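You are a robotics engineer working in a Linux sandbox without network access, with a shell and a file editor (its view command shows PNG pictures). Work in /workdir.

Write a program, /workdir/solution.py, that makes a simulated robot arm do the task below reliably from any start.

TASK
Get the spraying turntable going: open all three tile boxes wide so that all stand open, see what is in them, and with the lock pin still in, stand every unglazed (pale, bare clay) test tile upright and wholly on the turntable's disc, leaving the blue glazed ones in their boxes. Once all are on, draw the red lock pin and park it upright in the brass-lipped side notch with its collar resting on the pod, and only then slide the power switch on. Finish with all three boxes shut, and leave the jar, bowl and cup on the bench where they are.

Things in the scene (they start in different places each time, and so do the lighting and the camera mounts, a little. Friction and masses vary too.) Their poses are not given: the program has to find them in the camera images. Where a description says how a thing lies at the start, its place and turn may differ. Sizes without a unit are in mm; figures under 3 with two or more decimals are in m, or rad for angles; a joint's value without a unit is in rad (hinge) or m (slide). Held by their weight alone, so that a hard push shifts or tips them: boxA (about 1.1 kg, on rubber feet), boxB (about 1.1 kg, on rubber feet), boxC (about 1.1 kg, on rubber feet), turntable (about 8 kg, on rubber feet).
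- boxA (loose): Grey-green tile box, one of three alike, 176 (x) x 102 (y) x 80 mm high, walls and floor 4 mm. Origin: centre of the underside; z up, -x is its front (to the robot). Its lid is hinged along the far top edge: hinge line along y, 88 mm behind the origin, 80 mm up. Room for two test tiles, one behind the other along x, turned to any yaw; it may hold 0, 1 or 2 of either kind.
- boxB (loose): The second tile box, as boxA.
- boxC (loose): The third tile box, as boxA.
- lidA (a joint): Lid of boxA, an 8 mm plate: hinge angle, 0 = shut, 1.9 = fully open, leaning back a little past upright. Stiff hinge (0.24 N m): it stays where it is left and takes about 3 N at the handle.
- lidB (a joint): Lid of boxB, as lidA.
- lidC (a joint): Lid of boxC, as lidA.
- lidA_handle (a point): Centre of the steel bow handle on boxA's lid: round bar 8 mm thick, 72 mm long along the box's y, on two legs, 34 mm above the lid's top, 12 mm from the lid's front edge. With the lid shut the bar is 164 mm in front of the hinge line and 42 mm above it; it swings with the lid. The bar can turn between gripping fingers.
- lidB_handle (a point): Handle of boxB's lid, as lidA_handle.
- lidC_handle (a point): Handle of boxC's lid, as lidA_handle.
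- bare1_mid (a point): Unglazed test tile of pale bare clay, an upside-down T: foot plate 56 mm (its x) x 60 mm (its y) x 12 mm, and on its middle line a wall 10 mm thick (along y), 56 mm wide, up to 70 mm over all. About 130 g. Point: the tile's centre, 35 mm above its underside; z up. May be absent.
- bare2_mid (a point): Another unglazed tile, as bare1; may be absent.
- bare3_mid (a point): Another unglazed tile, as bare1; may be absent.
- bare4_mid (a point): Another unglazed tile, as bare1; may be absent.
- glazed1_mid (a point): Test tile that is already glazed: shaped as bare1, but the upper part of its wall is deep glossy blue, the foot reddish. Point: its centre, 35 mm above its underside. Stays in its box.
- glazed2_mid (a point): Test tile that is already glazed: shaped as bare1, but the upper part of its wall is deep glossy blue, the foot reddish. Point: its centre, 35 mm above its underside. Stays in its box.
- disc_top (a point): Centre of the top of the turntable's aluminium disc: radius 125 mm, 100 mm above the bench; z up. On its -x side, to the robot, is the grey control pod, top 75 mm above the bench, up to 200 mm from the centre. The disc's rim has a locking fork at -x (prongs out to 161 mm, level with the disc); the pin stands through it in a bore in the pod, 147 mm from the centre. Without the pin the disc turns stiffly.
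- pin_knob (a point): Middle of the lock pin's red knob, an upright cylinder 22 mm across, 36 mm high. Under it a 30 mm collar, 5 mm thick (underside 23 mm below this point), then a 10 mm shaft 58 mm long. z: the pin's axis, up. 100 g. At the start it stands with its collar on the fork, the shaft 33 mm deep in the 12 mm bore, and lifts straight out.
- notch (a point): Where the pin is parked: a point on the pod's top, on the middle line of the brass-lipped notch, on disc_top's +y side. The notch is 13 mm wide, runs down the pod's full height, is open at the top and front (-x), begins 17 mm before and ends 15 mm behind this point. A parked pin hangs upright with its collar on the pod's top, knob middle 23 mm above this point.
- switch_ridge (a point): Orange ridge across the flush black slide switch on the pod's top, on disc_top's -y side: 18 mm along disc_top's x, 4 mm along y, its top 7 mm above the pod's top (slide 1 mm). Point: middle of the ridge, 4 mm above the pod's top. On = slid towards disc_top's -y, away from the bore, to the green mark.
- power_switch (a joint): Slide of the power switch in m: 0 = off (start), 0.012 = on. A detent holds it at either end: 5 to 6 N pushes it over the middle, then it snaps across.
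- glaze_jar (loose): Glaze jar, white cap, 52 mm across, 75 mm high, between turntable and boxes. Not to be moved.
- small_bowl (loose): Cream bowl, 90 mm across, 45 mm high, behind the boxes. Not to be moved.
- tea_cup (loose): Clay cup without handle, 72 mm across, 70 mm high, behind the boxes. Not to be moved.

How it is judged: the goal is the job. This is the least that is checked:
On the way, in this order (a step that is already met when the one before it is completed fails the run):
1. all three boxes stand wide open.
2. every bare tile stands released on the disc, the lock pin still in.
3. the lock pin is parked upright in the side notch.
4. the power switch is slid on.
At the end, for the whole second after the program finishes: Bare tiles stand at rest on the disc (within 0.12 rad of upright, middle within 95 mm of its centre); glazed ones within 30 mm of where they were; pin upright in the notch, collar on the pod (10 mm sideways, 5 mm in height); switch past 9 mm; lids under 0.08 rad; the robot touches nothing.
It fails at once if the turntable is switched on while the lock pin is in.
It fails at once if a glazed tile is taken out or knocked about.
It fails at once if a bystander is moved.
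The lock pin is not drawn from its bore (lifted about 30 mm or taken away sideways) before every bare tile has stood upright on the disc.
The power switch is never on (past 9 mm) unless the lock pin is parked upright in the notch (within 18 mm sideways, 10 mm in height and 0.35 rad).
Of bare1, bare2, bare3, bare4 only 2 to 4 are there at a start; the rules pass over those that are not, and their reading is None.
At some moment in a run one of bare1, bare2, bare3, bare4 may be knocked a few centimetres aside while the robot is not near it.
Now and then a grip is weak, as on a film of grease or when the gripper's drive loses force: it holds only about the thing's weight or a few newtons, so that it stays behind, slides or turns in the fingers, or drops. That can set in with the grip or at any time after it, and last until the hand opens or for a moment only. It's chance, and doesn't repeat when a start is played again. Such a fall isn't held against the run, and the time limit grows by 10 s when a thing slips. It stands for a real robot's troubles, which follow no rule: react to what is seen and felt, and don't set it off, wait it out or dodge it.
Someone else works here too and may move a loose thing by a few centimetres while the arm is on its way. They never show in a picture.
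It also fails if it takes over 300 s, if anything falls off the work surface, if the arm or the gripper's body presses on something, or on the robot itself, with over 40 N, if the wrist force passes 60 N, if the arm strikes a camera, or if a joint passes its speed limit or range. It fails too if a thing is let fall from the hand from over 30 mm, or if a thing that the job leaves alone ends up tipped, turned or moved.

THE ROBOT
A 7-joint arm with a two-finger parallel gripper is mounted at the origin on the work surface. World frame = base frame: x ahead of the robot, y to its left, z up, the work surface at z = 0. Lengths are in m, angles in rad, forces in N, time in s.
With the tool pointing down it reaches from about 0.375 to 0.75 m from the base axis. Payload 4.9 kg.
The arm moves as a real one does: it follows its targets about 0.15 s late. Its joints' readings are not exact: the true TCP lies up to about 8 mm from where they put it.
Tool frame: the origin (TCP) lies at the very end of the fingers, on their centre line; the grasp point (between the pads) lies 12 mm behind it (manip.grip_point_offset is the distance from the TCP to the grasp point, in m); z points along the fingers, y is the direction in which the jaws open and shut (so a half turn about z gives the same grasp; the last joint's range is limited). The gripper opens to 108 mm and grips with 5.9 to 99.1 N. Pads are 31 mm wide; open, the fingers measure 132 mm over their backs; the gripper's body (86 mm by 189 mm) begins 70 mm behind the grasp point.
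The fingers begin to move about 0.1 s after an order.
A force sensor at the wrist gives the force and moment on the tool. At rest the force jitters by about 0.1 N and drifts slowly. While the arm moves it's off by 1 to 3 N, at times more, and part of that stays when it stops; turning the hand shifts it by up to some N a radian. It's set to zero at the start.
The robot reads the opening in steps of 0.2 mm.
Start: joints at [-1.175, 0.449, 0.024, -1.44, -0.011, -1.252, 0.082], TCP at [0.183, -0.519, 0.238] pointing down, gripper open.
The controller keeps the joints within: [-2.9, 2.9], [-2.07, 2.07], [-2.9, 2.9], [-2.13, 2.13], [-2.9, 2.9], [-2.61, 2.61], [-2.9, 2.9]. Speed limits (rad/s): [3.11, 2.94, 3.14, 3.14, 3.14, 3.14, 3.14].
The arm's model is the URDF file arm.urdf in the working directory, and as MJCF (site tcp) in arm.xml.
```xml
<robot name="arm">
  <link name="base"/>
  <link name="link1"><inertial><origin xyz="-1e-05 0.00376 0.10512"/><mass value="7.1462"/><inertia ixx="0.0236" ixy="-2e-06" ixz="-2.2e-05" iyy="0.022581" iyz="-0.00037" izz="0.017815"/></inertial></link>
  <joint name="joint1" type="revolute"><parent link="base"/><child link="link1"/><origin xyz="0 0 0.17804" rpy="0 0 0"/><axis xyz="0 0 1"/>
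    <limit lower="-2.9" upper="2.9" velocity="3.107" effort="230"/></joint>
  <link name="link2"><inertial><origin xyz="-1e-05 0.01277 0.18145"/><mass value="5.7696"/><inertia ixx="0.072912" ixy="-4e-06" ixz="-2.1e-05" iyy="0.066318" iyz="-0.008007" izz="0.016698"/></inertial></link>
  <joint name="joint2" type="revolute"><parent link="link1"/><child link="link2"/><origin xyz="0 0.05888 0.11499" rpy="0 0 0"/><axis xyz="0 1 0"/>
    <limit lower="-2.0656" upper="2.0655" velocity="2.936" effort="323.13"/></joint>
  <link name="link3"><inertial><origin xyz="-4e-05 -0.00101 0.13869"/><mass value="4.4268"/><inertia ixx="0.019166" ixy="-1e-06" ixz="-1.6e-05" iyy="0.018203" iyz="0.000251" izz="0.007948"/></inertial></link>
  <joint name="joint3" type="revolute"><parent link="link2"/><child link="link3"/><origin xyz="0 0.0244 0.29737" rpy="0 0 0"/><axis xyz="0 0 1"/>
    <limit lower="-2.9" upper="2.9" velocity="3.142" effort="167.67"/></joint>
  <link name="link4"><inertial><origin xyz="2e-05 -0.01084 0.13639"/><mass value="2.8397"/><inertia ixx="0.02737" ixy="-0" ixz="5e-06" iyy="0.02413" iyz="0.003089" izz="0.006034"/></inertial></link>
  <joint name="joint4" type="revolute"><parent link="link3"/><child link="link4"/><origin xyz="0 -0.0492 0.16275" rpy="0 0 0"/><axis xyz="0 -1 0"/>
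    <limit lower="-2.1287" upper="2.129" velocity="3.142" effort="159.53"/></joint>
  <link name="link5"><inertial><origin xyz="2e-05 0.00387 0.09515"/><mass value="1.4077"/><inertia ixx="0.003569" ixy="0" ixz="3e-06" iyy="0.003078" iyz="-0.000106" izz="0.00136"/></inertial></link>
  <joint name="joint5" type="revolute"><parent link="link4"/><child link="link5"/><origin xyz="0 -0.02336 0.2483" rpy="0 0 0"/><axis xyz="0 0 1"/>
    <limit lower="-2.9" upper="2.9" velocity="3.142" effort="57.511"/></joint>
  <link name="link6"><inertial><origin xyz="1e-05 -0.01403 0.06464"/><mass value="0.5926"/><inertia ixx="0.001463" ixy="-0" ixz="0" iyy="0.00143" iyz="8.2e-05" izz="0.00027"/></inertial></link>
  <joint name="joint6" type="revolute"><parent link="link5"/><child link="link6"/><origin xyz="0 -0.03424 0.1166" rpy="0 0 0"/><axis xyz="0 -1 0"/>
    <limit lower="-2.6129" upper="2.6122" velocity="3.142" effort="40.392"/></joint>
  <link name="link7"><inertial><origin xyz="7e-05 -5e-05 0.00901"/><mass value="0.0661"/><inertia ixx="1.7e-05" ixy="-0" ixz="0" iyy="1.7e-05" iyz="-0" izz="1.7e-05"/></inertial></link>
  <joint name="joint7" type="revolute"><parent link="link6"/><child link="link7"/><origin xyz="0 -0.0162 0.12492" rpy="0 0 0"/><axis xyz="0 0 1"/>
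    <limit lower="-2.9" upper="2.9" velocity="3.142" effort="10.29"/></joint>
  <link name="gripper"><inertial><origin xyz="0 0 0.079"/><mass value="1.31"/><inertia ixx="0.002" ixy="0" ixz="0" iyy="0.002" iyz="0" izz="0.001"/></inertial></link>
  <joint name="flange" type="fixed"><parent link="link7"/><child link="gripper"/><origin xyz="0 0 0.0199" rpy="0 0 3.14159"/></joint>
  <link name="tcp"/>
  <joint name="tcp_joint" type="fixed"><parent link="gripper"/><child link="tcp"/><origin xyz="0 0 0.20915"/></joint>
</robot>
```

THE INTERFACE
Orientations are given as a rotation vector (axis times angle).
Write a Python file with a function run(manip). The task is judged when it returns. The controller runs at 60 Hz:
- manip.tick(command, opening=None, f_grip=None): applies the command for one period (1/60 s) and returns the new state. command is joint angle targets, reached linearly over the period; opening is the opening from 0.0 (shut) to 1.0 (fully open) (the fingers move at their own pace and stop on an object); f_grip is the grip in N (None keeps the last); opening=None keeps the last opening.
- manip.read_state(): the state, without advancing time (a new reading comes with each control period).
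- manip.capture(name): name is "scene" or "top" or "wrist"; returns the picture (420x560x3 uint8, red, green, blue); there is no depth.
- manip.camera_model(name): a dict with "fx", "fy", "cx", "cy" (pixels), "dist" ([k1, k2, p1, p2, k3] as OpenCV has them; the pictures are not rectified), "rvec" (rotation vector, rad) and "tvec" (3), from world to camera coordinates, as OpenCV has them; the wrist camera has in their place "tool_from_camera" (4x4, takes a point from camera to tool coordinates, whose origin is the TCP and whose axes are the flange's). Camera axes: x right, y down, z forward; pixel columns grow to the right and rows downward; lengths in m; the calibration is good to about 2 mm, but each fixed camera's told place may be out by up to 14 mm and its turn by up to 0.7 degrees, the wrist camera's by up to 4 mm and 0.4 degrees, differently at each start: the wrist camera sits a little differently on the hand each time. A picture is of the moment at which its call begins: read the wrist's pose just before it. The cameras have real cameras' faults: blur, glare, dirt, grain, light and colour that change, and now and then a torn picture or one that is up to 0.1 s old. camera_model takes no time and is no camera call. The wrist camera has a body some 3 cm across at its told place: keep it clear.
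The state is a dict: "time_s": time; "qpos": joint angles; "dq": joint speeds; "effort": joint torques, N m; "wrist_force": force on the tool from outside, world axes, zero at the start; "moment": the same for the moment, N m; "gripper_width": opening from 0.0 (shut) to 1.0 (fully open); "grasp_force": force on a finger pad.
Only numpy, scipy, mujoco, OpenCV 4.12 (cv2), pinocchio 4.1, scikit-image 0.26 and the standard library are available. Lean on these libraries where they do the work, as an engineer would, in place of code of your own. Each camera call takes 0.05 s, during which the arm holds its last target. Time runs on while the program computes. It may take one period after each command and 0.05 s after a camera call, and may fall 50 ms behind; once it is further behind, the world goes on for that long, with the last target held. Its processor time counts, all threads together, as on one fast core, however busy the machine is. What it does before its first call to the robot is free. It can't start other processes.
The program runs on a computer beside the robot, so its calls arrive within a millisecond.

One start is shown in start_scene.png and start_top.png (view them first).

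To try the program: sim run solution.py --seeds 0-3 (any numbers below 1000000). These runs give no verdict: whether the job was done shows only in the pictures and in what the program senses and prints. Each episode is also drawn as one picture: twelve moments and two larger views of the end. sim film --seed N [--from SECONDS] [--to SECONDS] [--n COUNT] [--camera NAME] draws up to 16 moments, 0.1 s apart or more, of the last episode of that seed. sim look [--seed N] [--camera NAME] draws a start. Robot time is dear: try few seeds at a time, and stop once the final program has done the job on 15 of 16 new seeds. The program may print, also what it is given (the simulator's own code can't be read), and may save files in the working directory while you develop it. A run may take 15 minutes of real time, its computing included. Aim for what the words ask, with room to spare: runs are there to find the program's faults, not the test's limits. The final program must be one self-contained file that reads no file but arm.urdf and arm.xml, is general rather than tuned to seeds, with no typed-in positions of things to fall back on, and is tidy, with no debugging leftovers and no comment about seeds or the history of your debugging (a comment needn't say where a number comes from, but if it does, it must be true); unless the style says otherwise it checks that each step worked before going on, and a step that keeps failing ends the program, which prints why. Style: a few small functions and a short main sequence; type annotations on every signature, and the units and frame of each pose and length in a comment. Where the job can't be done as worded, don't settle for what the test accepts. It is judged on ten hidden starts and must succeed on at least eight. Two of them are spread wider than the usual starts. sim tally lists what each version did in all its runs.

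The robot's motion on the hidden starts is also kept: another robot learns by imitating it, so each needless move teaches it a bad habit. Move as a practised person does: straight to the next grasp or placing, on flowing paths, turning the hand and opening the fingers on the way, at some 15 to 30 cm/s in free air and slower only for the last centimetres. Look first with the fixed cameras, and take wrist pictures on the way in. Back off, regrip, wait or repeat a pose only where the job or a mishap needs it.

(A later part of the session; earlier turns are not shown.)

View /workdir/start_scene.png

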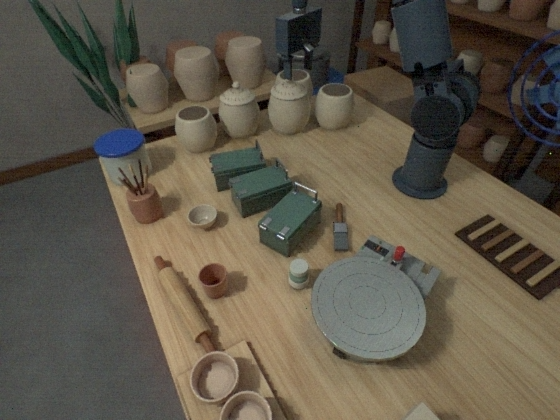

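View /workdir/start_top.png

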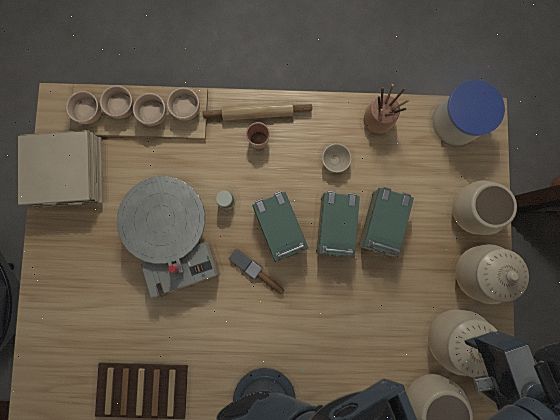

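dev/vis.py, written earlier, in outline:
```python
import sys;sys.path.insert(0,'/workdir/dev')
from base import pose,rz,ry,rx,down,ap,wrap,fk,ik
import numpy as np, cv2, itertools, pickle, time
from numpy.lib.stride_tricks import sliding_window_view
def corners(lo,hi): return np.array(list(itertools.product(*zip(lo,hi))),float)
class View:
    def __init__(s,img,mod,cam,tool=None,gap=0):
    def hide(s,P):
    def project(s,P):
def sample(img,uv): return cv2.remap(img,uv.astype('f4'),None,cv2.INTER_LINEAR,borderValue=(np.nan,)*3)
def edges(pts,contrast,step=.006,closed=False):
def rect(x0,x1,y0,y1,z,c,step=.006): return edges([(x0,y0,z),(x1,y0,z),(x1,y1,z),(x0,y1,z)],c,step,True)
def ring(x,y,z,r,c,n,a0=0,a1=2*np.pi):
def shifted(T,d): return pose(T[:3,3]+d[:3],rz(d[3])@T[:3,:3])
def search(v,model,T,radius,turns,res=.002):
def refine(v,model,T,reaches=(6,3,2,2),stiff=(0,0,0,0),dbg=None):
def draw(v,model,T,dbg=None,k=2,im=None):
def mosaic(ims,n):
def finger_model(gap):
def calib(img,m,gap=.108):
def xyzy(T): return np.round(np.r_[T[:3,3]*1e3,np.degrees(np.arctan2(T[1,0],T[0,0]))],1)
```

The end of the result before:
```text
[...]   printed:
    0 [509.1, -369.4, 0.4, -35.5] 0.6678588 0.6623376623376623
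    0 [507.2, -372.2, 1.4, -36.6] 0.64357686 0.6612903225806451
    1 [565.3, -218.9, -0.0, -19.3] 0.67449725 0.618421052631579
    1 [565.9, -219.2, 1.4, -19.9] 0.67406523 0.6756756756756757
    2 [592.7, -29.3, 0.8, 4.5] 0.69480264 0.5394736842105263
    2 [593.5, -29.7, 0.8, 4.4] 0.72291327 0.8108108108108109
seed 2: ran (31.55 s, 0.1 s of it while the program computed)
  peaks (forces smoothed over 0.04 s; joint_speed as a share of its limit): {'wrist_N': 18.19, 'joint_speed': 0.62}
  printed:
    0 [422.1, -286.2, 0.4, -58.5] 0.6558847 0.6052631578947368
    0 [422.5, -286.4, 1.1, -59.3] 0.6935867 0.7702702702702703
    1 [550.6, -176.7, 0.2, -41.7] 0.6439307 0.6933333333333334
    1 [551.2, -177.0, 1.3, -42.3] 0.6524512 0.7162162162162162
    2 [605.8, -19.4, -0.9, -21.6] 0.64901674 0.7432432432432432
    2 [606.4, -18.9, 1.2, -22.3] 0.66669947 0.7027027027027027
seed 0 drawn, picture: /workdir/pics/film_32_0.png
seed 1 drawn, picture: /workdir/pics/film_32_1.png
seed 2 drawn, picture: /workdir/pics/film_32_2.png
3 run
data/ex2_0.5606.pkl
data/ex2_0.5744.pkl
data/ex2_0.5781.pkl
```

```bash
cd /workdir; cat > dev/t8.py <<'E'
from vis import *
import glob
ims=[];tops=[]
for f in sorted(glob.glob('data/ex2_*')):
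    log,pics,Bs,tt=pickle.load(open(f,'rb'));P={p['tag']+p['name'][0]:p for p in pics}
    ims+=[P[k+'w']['img'][:320,:,::-1] for k in('in0a','in1a','in2a','pass0','in0b','in1b','in2b','up0')]
    tops+=[cv2.resize(P[k+'t']['img'][110:330,200:480,::-1],None,fx=2,fy=2,interpolation=cv2.INTER_CUBIC) for k in('at1','at2','in2','in0')]
    idx=[i for i,l in enumerate(log) if l[3] in('grip','swing','rel')]
    print(f)
    i0=idx[0]
    for i in range(i0-8,i0+200,8):
        l=log[i];print(l[3],(Bs[0][:3,:3].T@l[1]['wrist_force']).round(1),round(l[1]['gripper_width']*108,1),round(l[1]['grasp_force'],1))
cv2.imwrite('pics/a.png',mosaic(ims,4));cv2.imwrite('pics/b.png',mosaic(tops,4))
E
python3 dev/t8.py
```

View /workdir/pics/a.png

View /workdir/pics/b.png

```text
data/ex2_0.5606.pkl
down [-0.8  0.6 -0.4] 35.9 0.0
grip [-1.2  0.7 -0.5] 35.9 0.0
grip [-0.4  1.  -0.8] 33.2 0.0
grip [-0.8  1.  -0.2] 17.3 0.0
grip [-0.9  1.5  1.7] 7.6 15.0
grip [-0.8  1.5  1.7] 7.6 15.0
swing [-0.1  1.5  1.4] 7.6 15.0
swing [ 3.8  1.5 -4.6] 7.6 15.0
swing [ 3.2  0.7 -5.1] 7.6 15.0
swing [-2.   1.5 -2.1] 7.6 15.0
swing [-4.1  0.9 -1.1] 7.6 15.0
swing [-7.4  2.2  1.6] 7.6 15.0
swing [-7.6  1.3  3.9] 7.6 15.0
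swing [-7.5  2.3  5.2] 7.6 15.0
swing [-6.4  3.   4.4] 7.6 15.0
swing [-6.3  2.1  8. ] 7.6 15.0
swing [-3.8  2.5  4. ] 7.6 15.0
swing [-2.4  3.1  2. ] 7.6 15.0
swing [-3.   2.7  1.5] 7.6 15.0
swing [-3.8  2.6  1. ] 7.6 15.0
swing [-0.2  2.2  3.4] 7.6 15.0
swing [0.6 2.7 4.2] 7.6 15.0
rel [-1.8  3.   1.6] 7.6 15.0
rel [-1.   0.9  0. ] 10.5 0.0
rel [-1.  1.  0.] 19.3 0.0
rel [-0.8  0.6  0.2] 20.0 0.0
data/ex2_0.5744.pkl
down [-0.2 -1.6 -0.6] 35.9 0.0
grip [ 0.1 -1.5 -0.8] 35.9 0.0
grip [-0.2 -1.5 -0.3] 33.2 0.0
grip [-0.3 -1.5  0. ] 17.3 0.0
grip [-0.7 -0.8  1.5] 7.6 15.0
grip [-0.6 -0.9  1.6] 7.6 15.0
swing [-0.2 -0.7  1.3] 7.6 15.0
swing [ 3.9 -0.5 -4.4] 7.6 15.0
swing [ 2.2 -0.5 -4.5] 7.6 15.0
swing [-4.4 -0.4 -2.5] 7.6 15.0
swing [-6.4  0.  -0. ] 7.6 15.0
swing [-6.   0.5  0.9] 7.6 15.0
swing [-7.8 -1.2  5. ] 7.6 15.0
swing [-6.9  0.3  6.8] 7.6 15.0
swing [-6.4  0.7  8.4] 7.6 15.0
swing [-3.3 -0.6  3.5] 7.6 15.0
swing [-2.1  1.3  2.2] 7.6 15.0
swing [-2.1  1.   2.1] 7.6 15.0
swing [-2.4  0.1  2.9] 7.6 15.0
swing [-1.4  0.5  1.8] 7.6 15.0
swing [1.1 1.2 3.2] 7.6 15.0
swing [2.5 2.1 5.7] 7.6 15.0
rel [-0.5  1.4  1.9] 7.6 15.0
rel [-0.1 -1.7 -0. ] 10.5 0.0
rel [-0.1 -1.4 -0.2] 19.3 0.0
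rel [-0.1 -1.5 -0.3] 20.0 0.0
data/ex2_0.5781.pkl
down [0.6 0.2 0.4] 35.9 0.0
grip [-0.4 -0.2 -0.3] 35.9 0.0
grip [-0.  -0.2 -0. ] 33.2 0.0
grip [-0.2 -0.1  0.3] 17.3 0.0
grip [-0.1  0.   0.9] 7.6 15.0
grip [-0.1 -0.   0.8] 7.6 15.0
swing [-0.   0.2  1.6] 7.6 15.0
swing [ 3.3  1.  -3.7] 7.6 15.0
swing [ 0.4  2.  -4.8] 7.6 15.0
swing [-4.5  2.7 -2.2] 7.6 15.0
swing [-7.7  2.   2.2] 7.6 15.0
swing [-8.7  2.9  2.6] 7.6 15.0
swing [-8.3  1.6  4.2] 7.6 15.0
swing [-8.   1.6  5.6] 7.6 15.0
swing [-7.6  0.9  8.4] 7.6 15.0
swing [-7.3  0.9 13.1] 7.6 15.0
swing [-5.7  0.6 18. ] 7.6 15.0
swing [-2.3  1.3 11.2] 7.6 15.0
swing [-0.6  2.   7.6] 7.6 15.0
swing [0.8 2.  5.5] 7.6 15.0
swing [1.4 3.  5.7] 7.6 15.0
swing [2.1 4.1 6. ] 7.6 15.0
rel [-0.1  2.9  2.6] 7.6 15.0
rel [-0.2 -0.1 -0.1] 10.5 0.0
rel [-0.1 -0.1 -0.1] 19.3 0.0
rel [-0.2 -0.1 -0.6] 20.0 0.0
```

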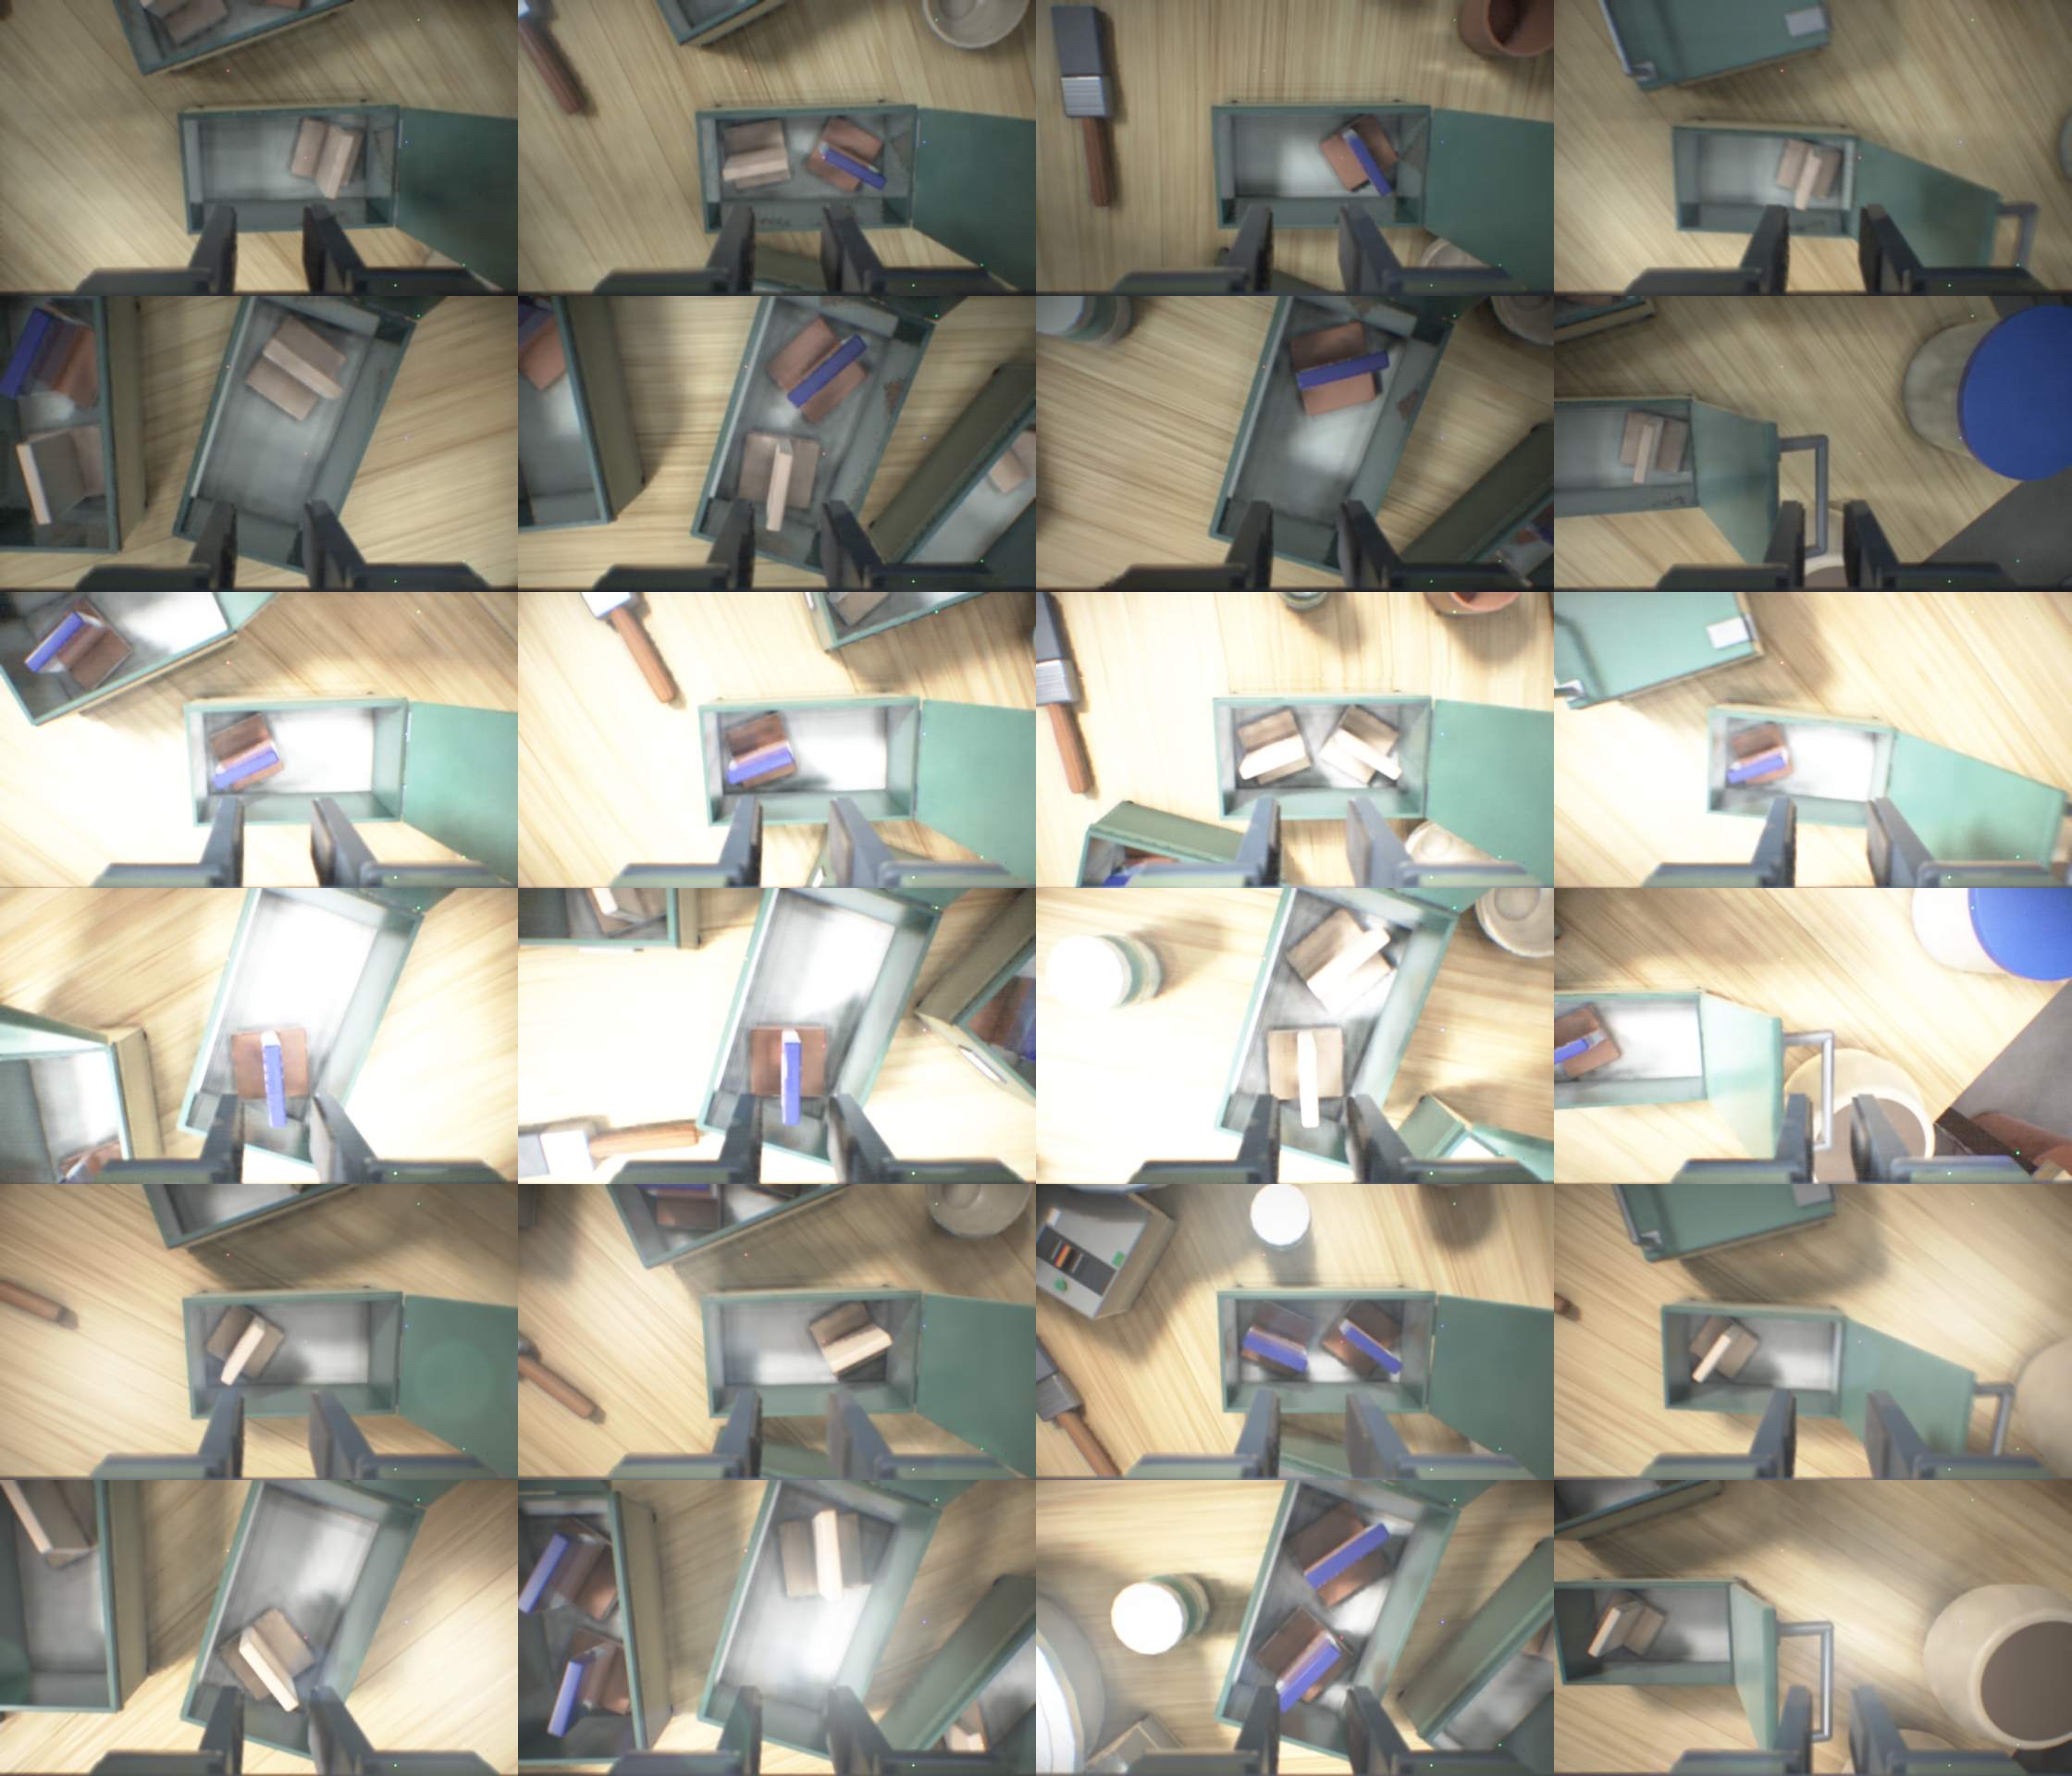

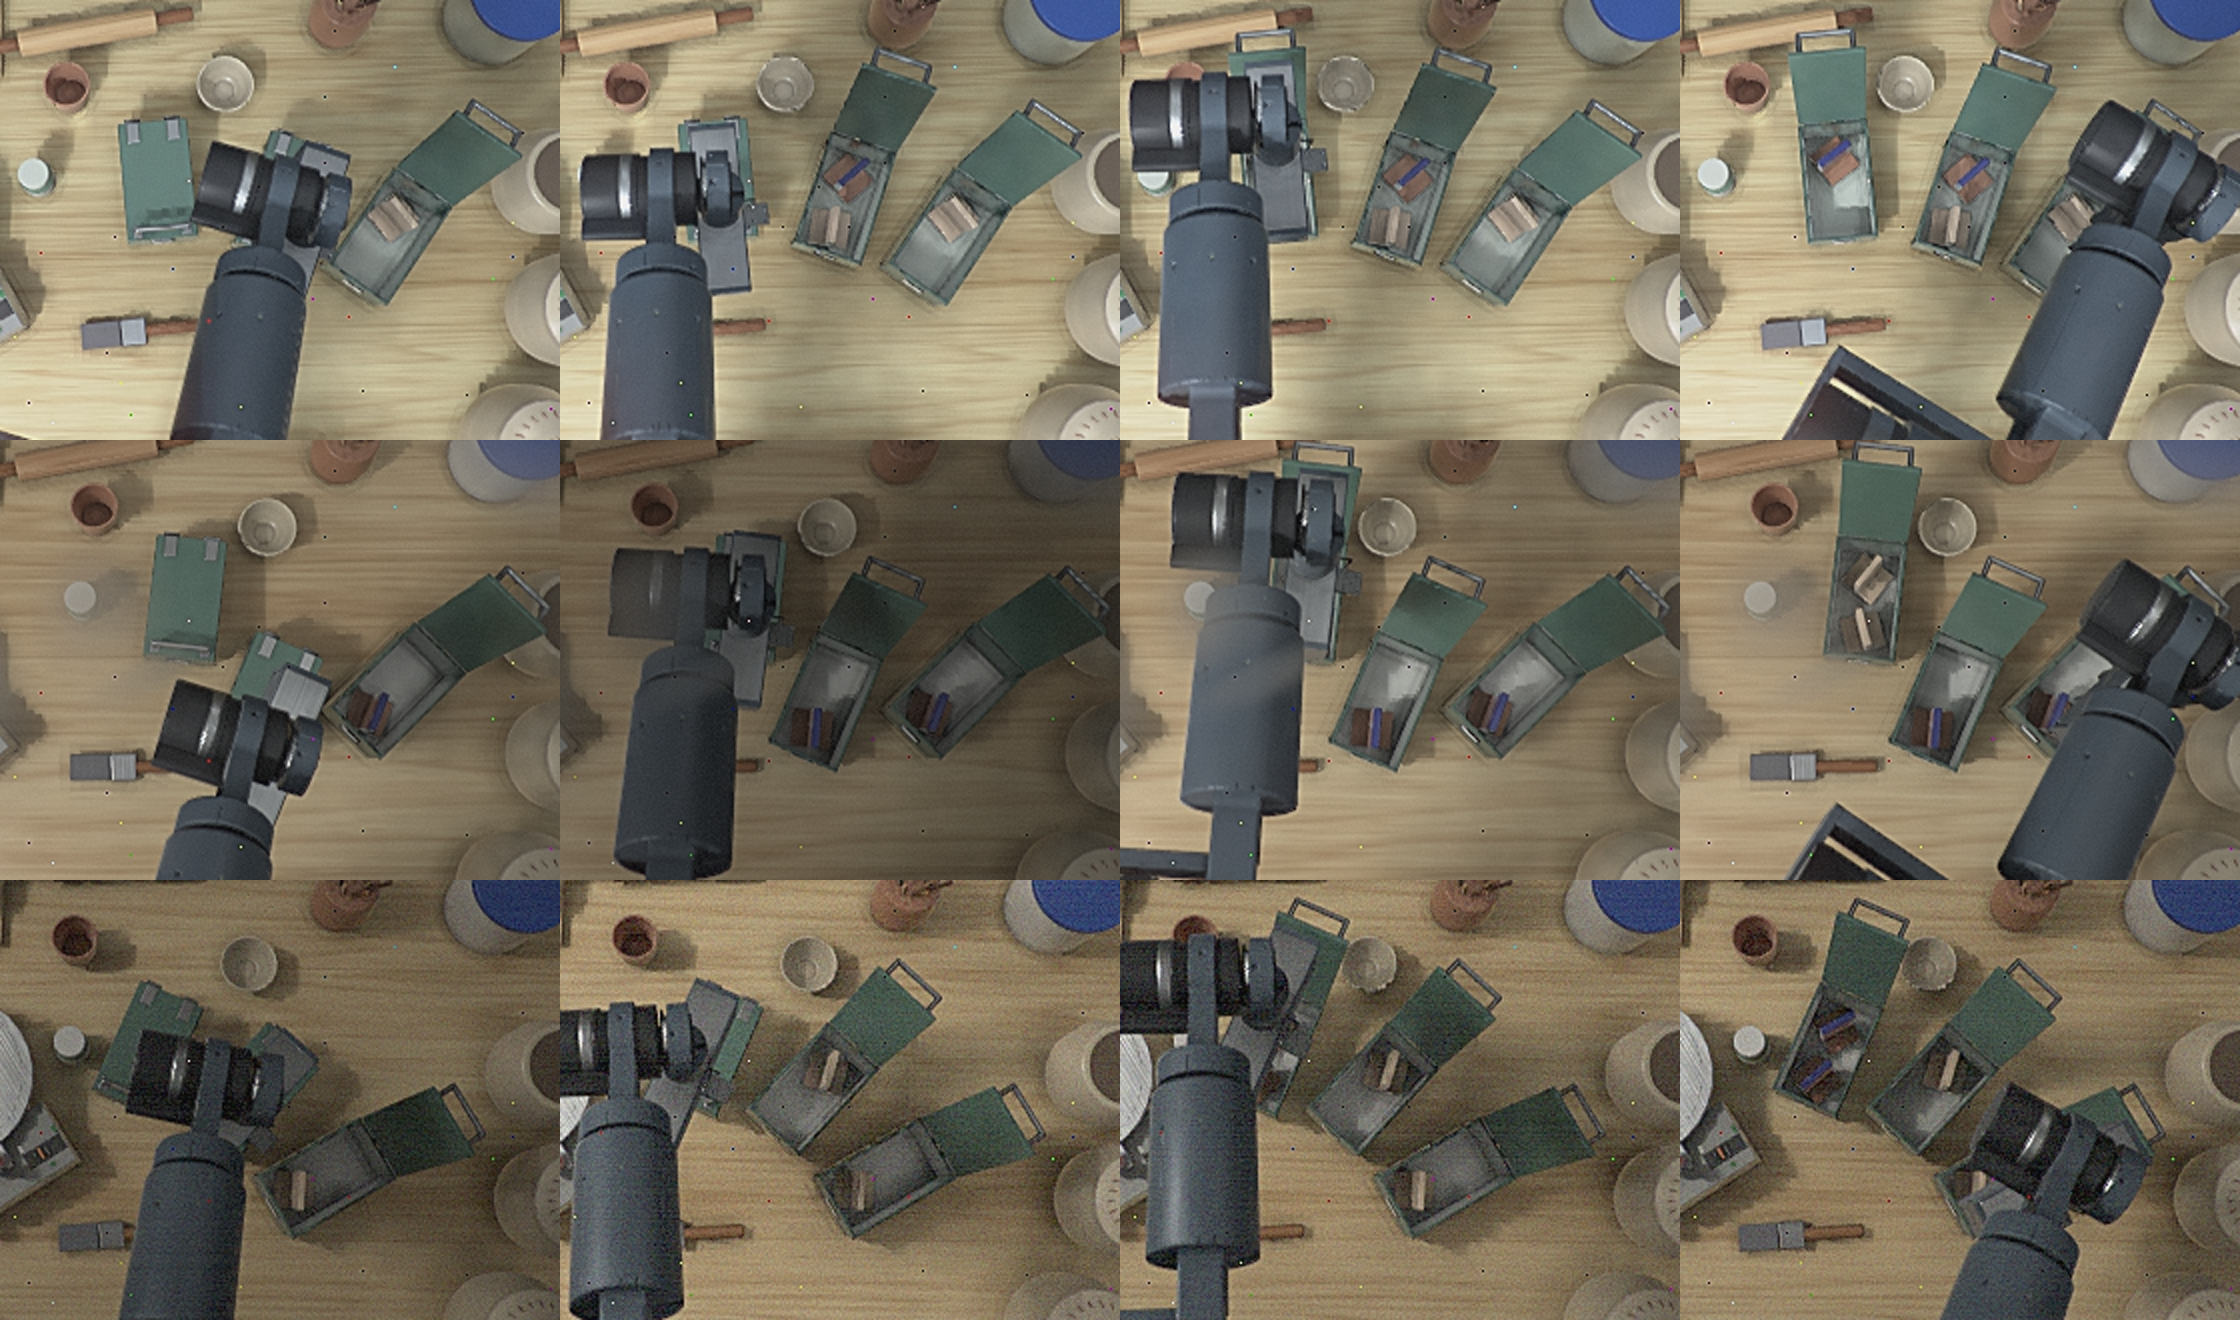

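```bash
cd /workdir; cat > dev/t9.py <<'E'
from vis import *
import glob
ims=[]
for f in sorted(glob.glob('data/ex2_*')):
    log,pics,Bs,tt=pickle.load(open(f,'rb'));P={p['tag']+p['name'][0]:p for p in pics}
    for k in('in1a','in1b'):
        p=P[k+'w'];v=View(p['img'],p['mod'],p['cam']);ims.append(grid(v,p['B'],.08,-.11,.11,-.07,.07,.00022))
    idx=[i for i,l in enumerate(log) if l[3]=='swing'];idx=idx[:len(idx)//3+8]
    o=[]
    for i in range(idx[0],idx[0]+135,9):
        r=[]
        for q in(log[i][0],log[i][1]['qpos']):
            p=ap(np.linalg.inv(Bs[0]),ap(fk(q),[0,0,-.016]))-[.088,0,.08];r.append(np.hypot(p[0],p[2])*1e3-169.3)
        o.append(r)
    print(np.round(o,1).T)
cv2.imwrite('pics/a.png',mosaic(ims,2))
E
python3 dev/t9.py
```

View /workdir/pics/a.png

```text
[[-0.  -0.2 -0.6 -0.6 -0.6 -0.6 -0.6 -0.6 -0.6 -0.6 -0.6 -0.6 -0.4 -0.
  -0. ]
 [-0.4 -0.3 -0.3 -0.1  0.4  1.1  1.7  1.9  2.3  2.5  1.9  1.8  1.5  0.9
   0.7]]
[[-0.  -0.2 -0.6 -0.6 -0.6 -0.6 -0.6 -0.6 -0.6 -0.6 -0.6 -0.6 -0.4 -0.
  -0. ]
 [-0.3 -0.3  0.   0.2  0.6  0.9  1.6  1.9  2.3  2.   1.7  1.6  1.4  0.9
   0.7]]
[[-0.  -0.2 -0.6 -0.6 -0.6 -0.6 -0.6 -0.6 -0.6 -0.6 -0.6 -0.6 -0.4 -0.
  -0. ]
 [-0.1 -0.1 -0.1  0.1  0.4  0.7  0.9  0.9  1.   1.5  1.8  1.3  0.7  0.2
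   0.1]]
```

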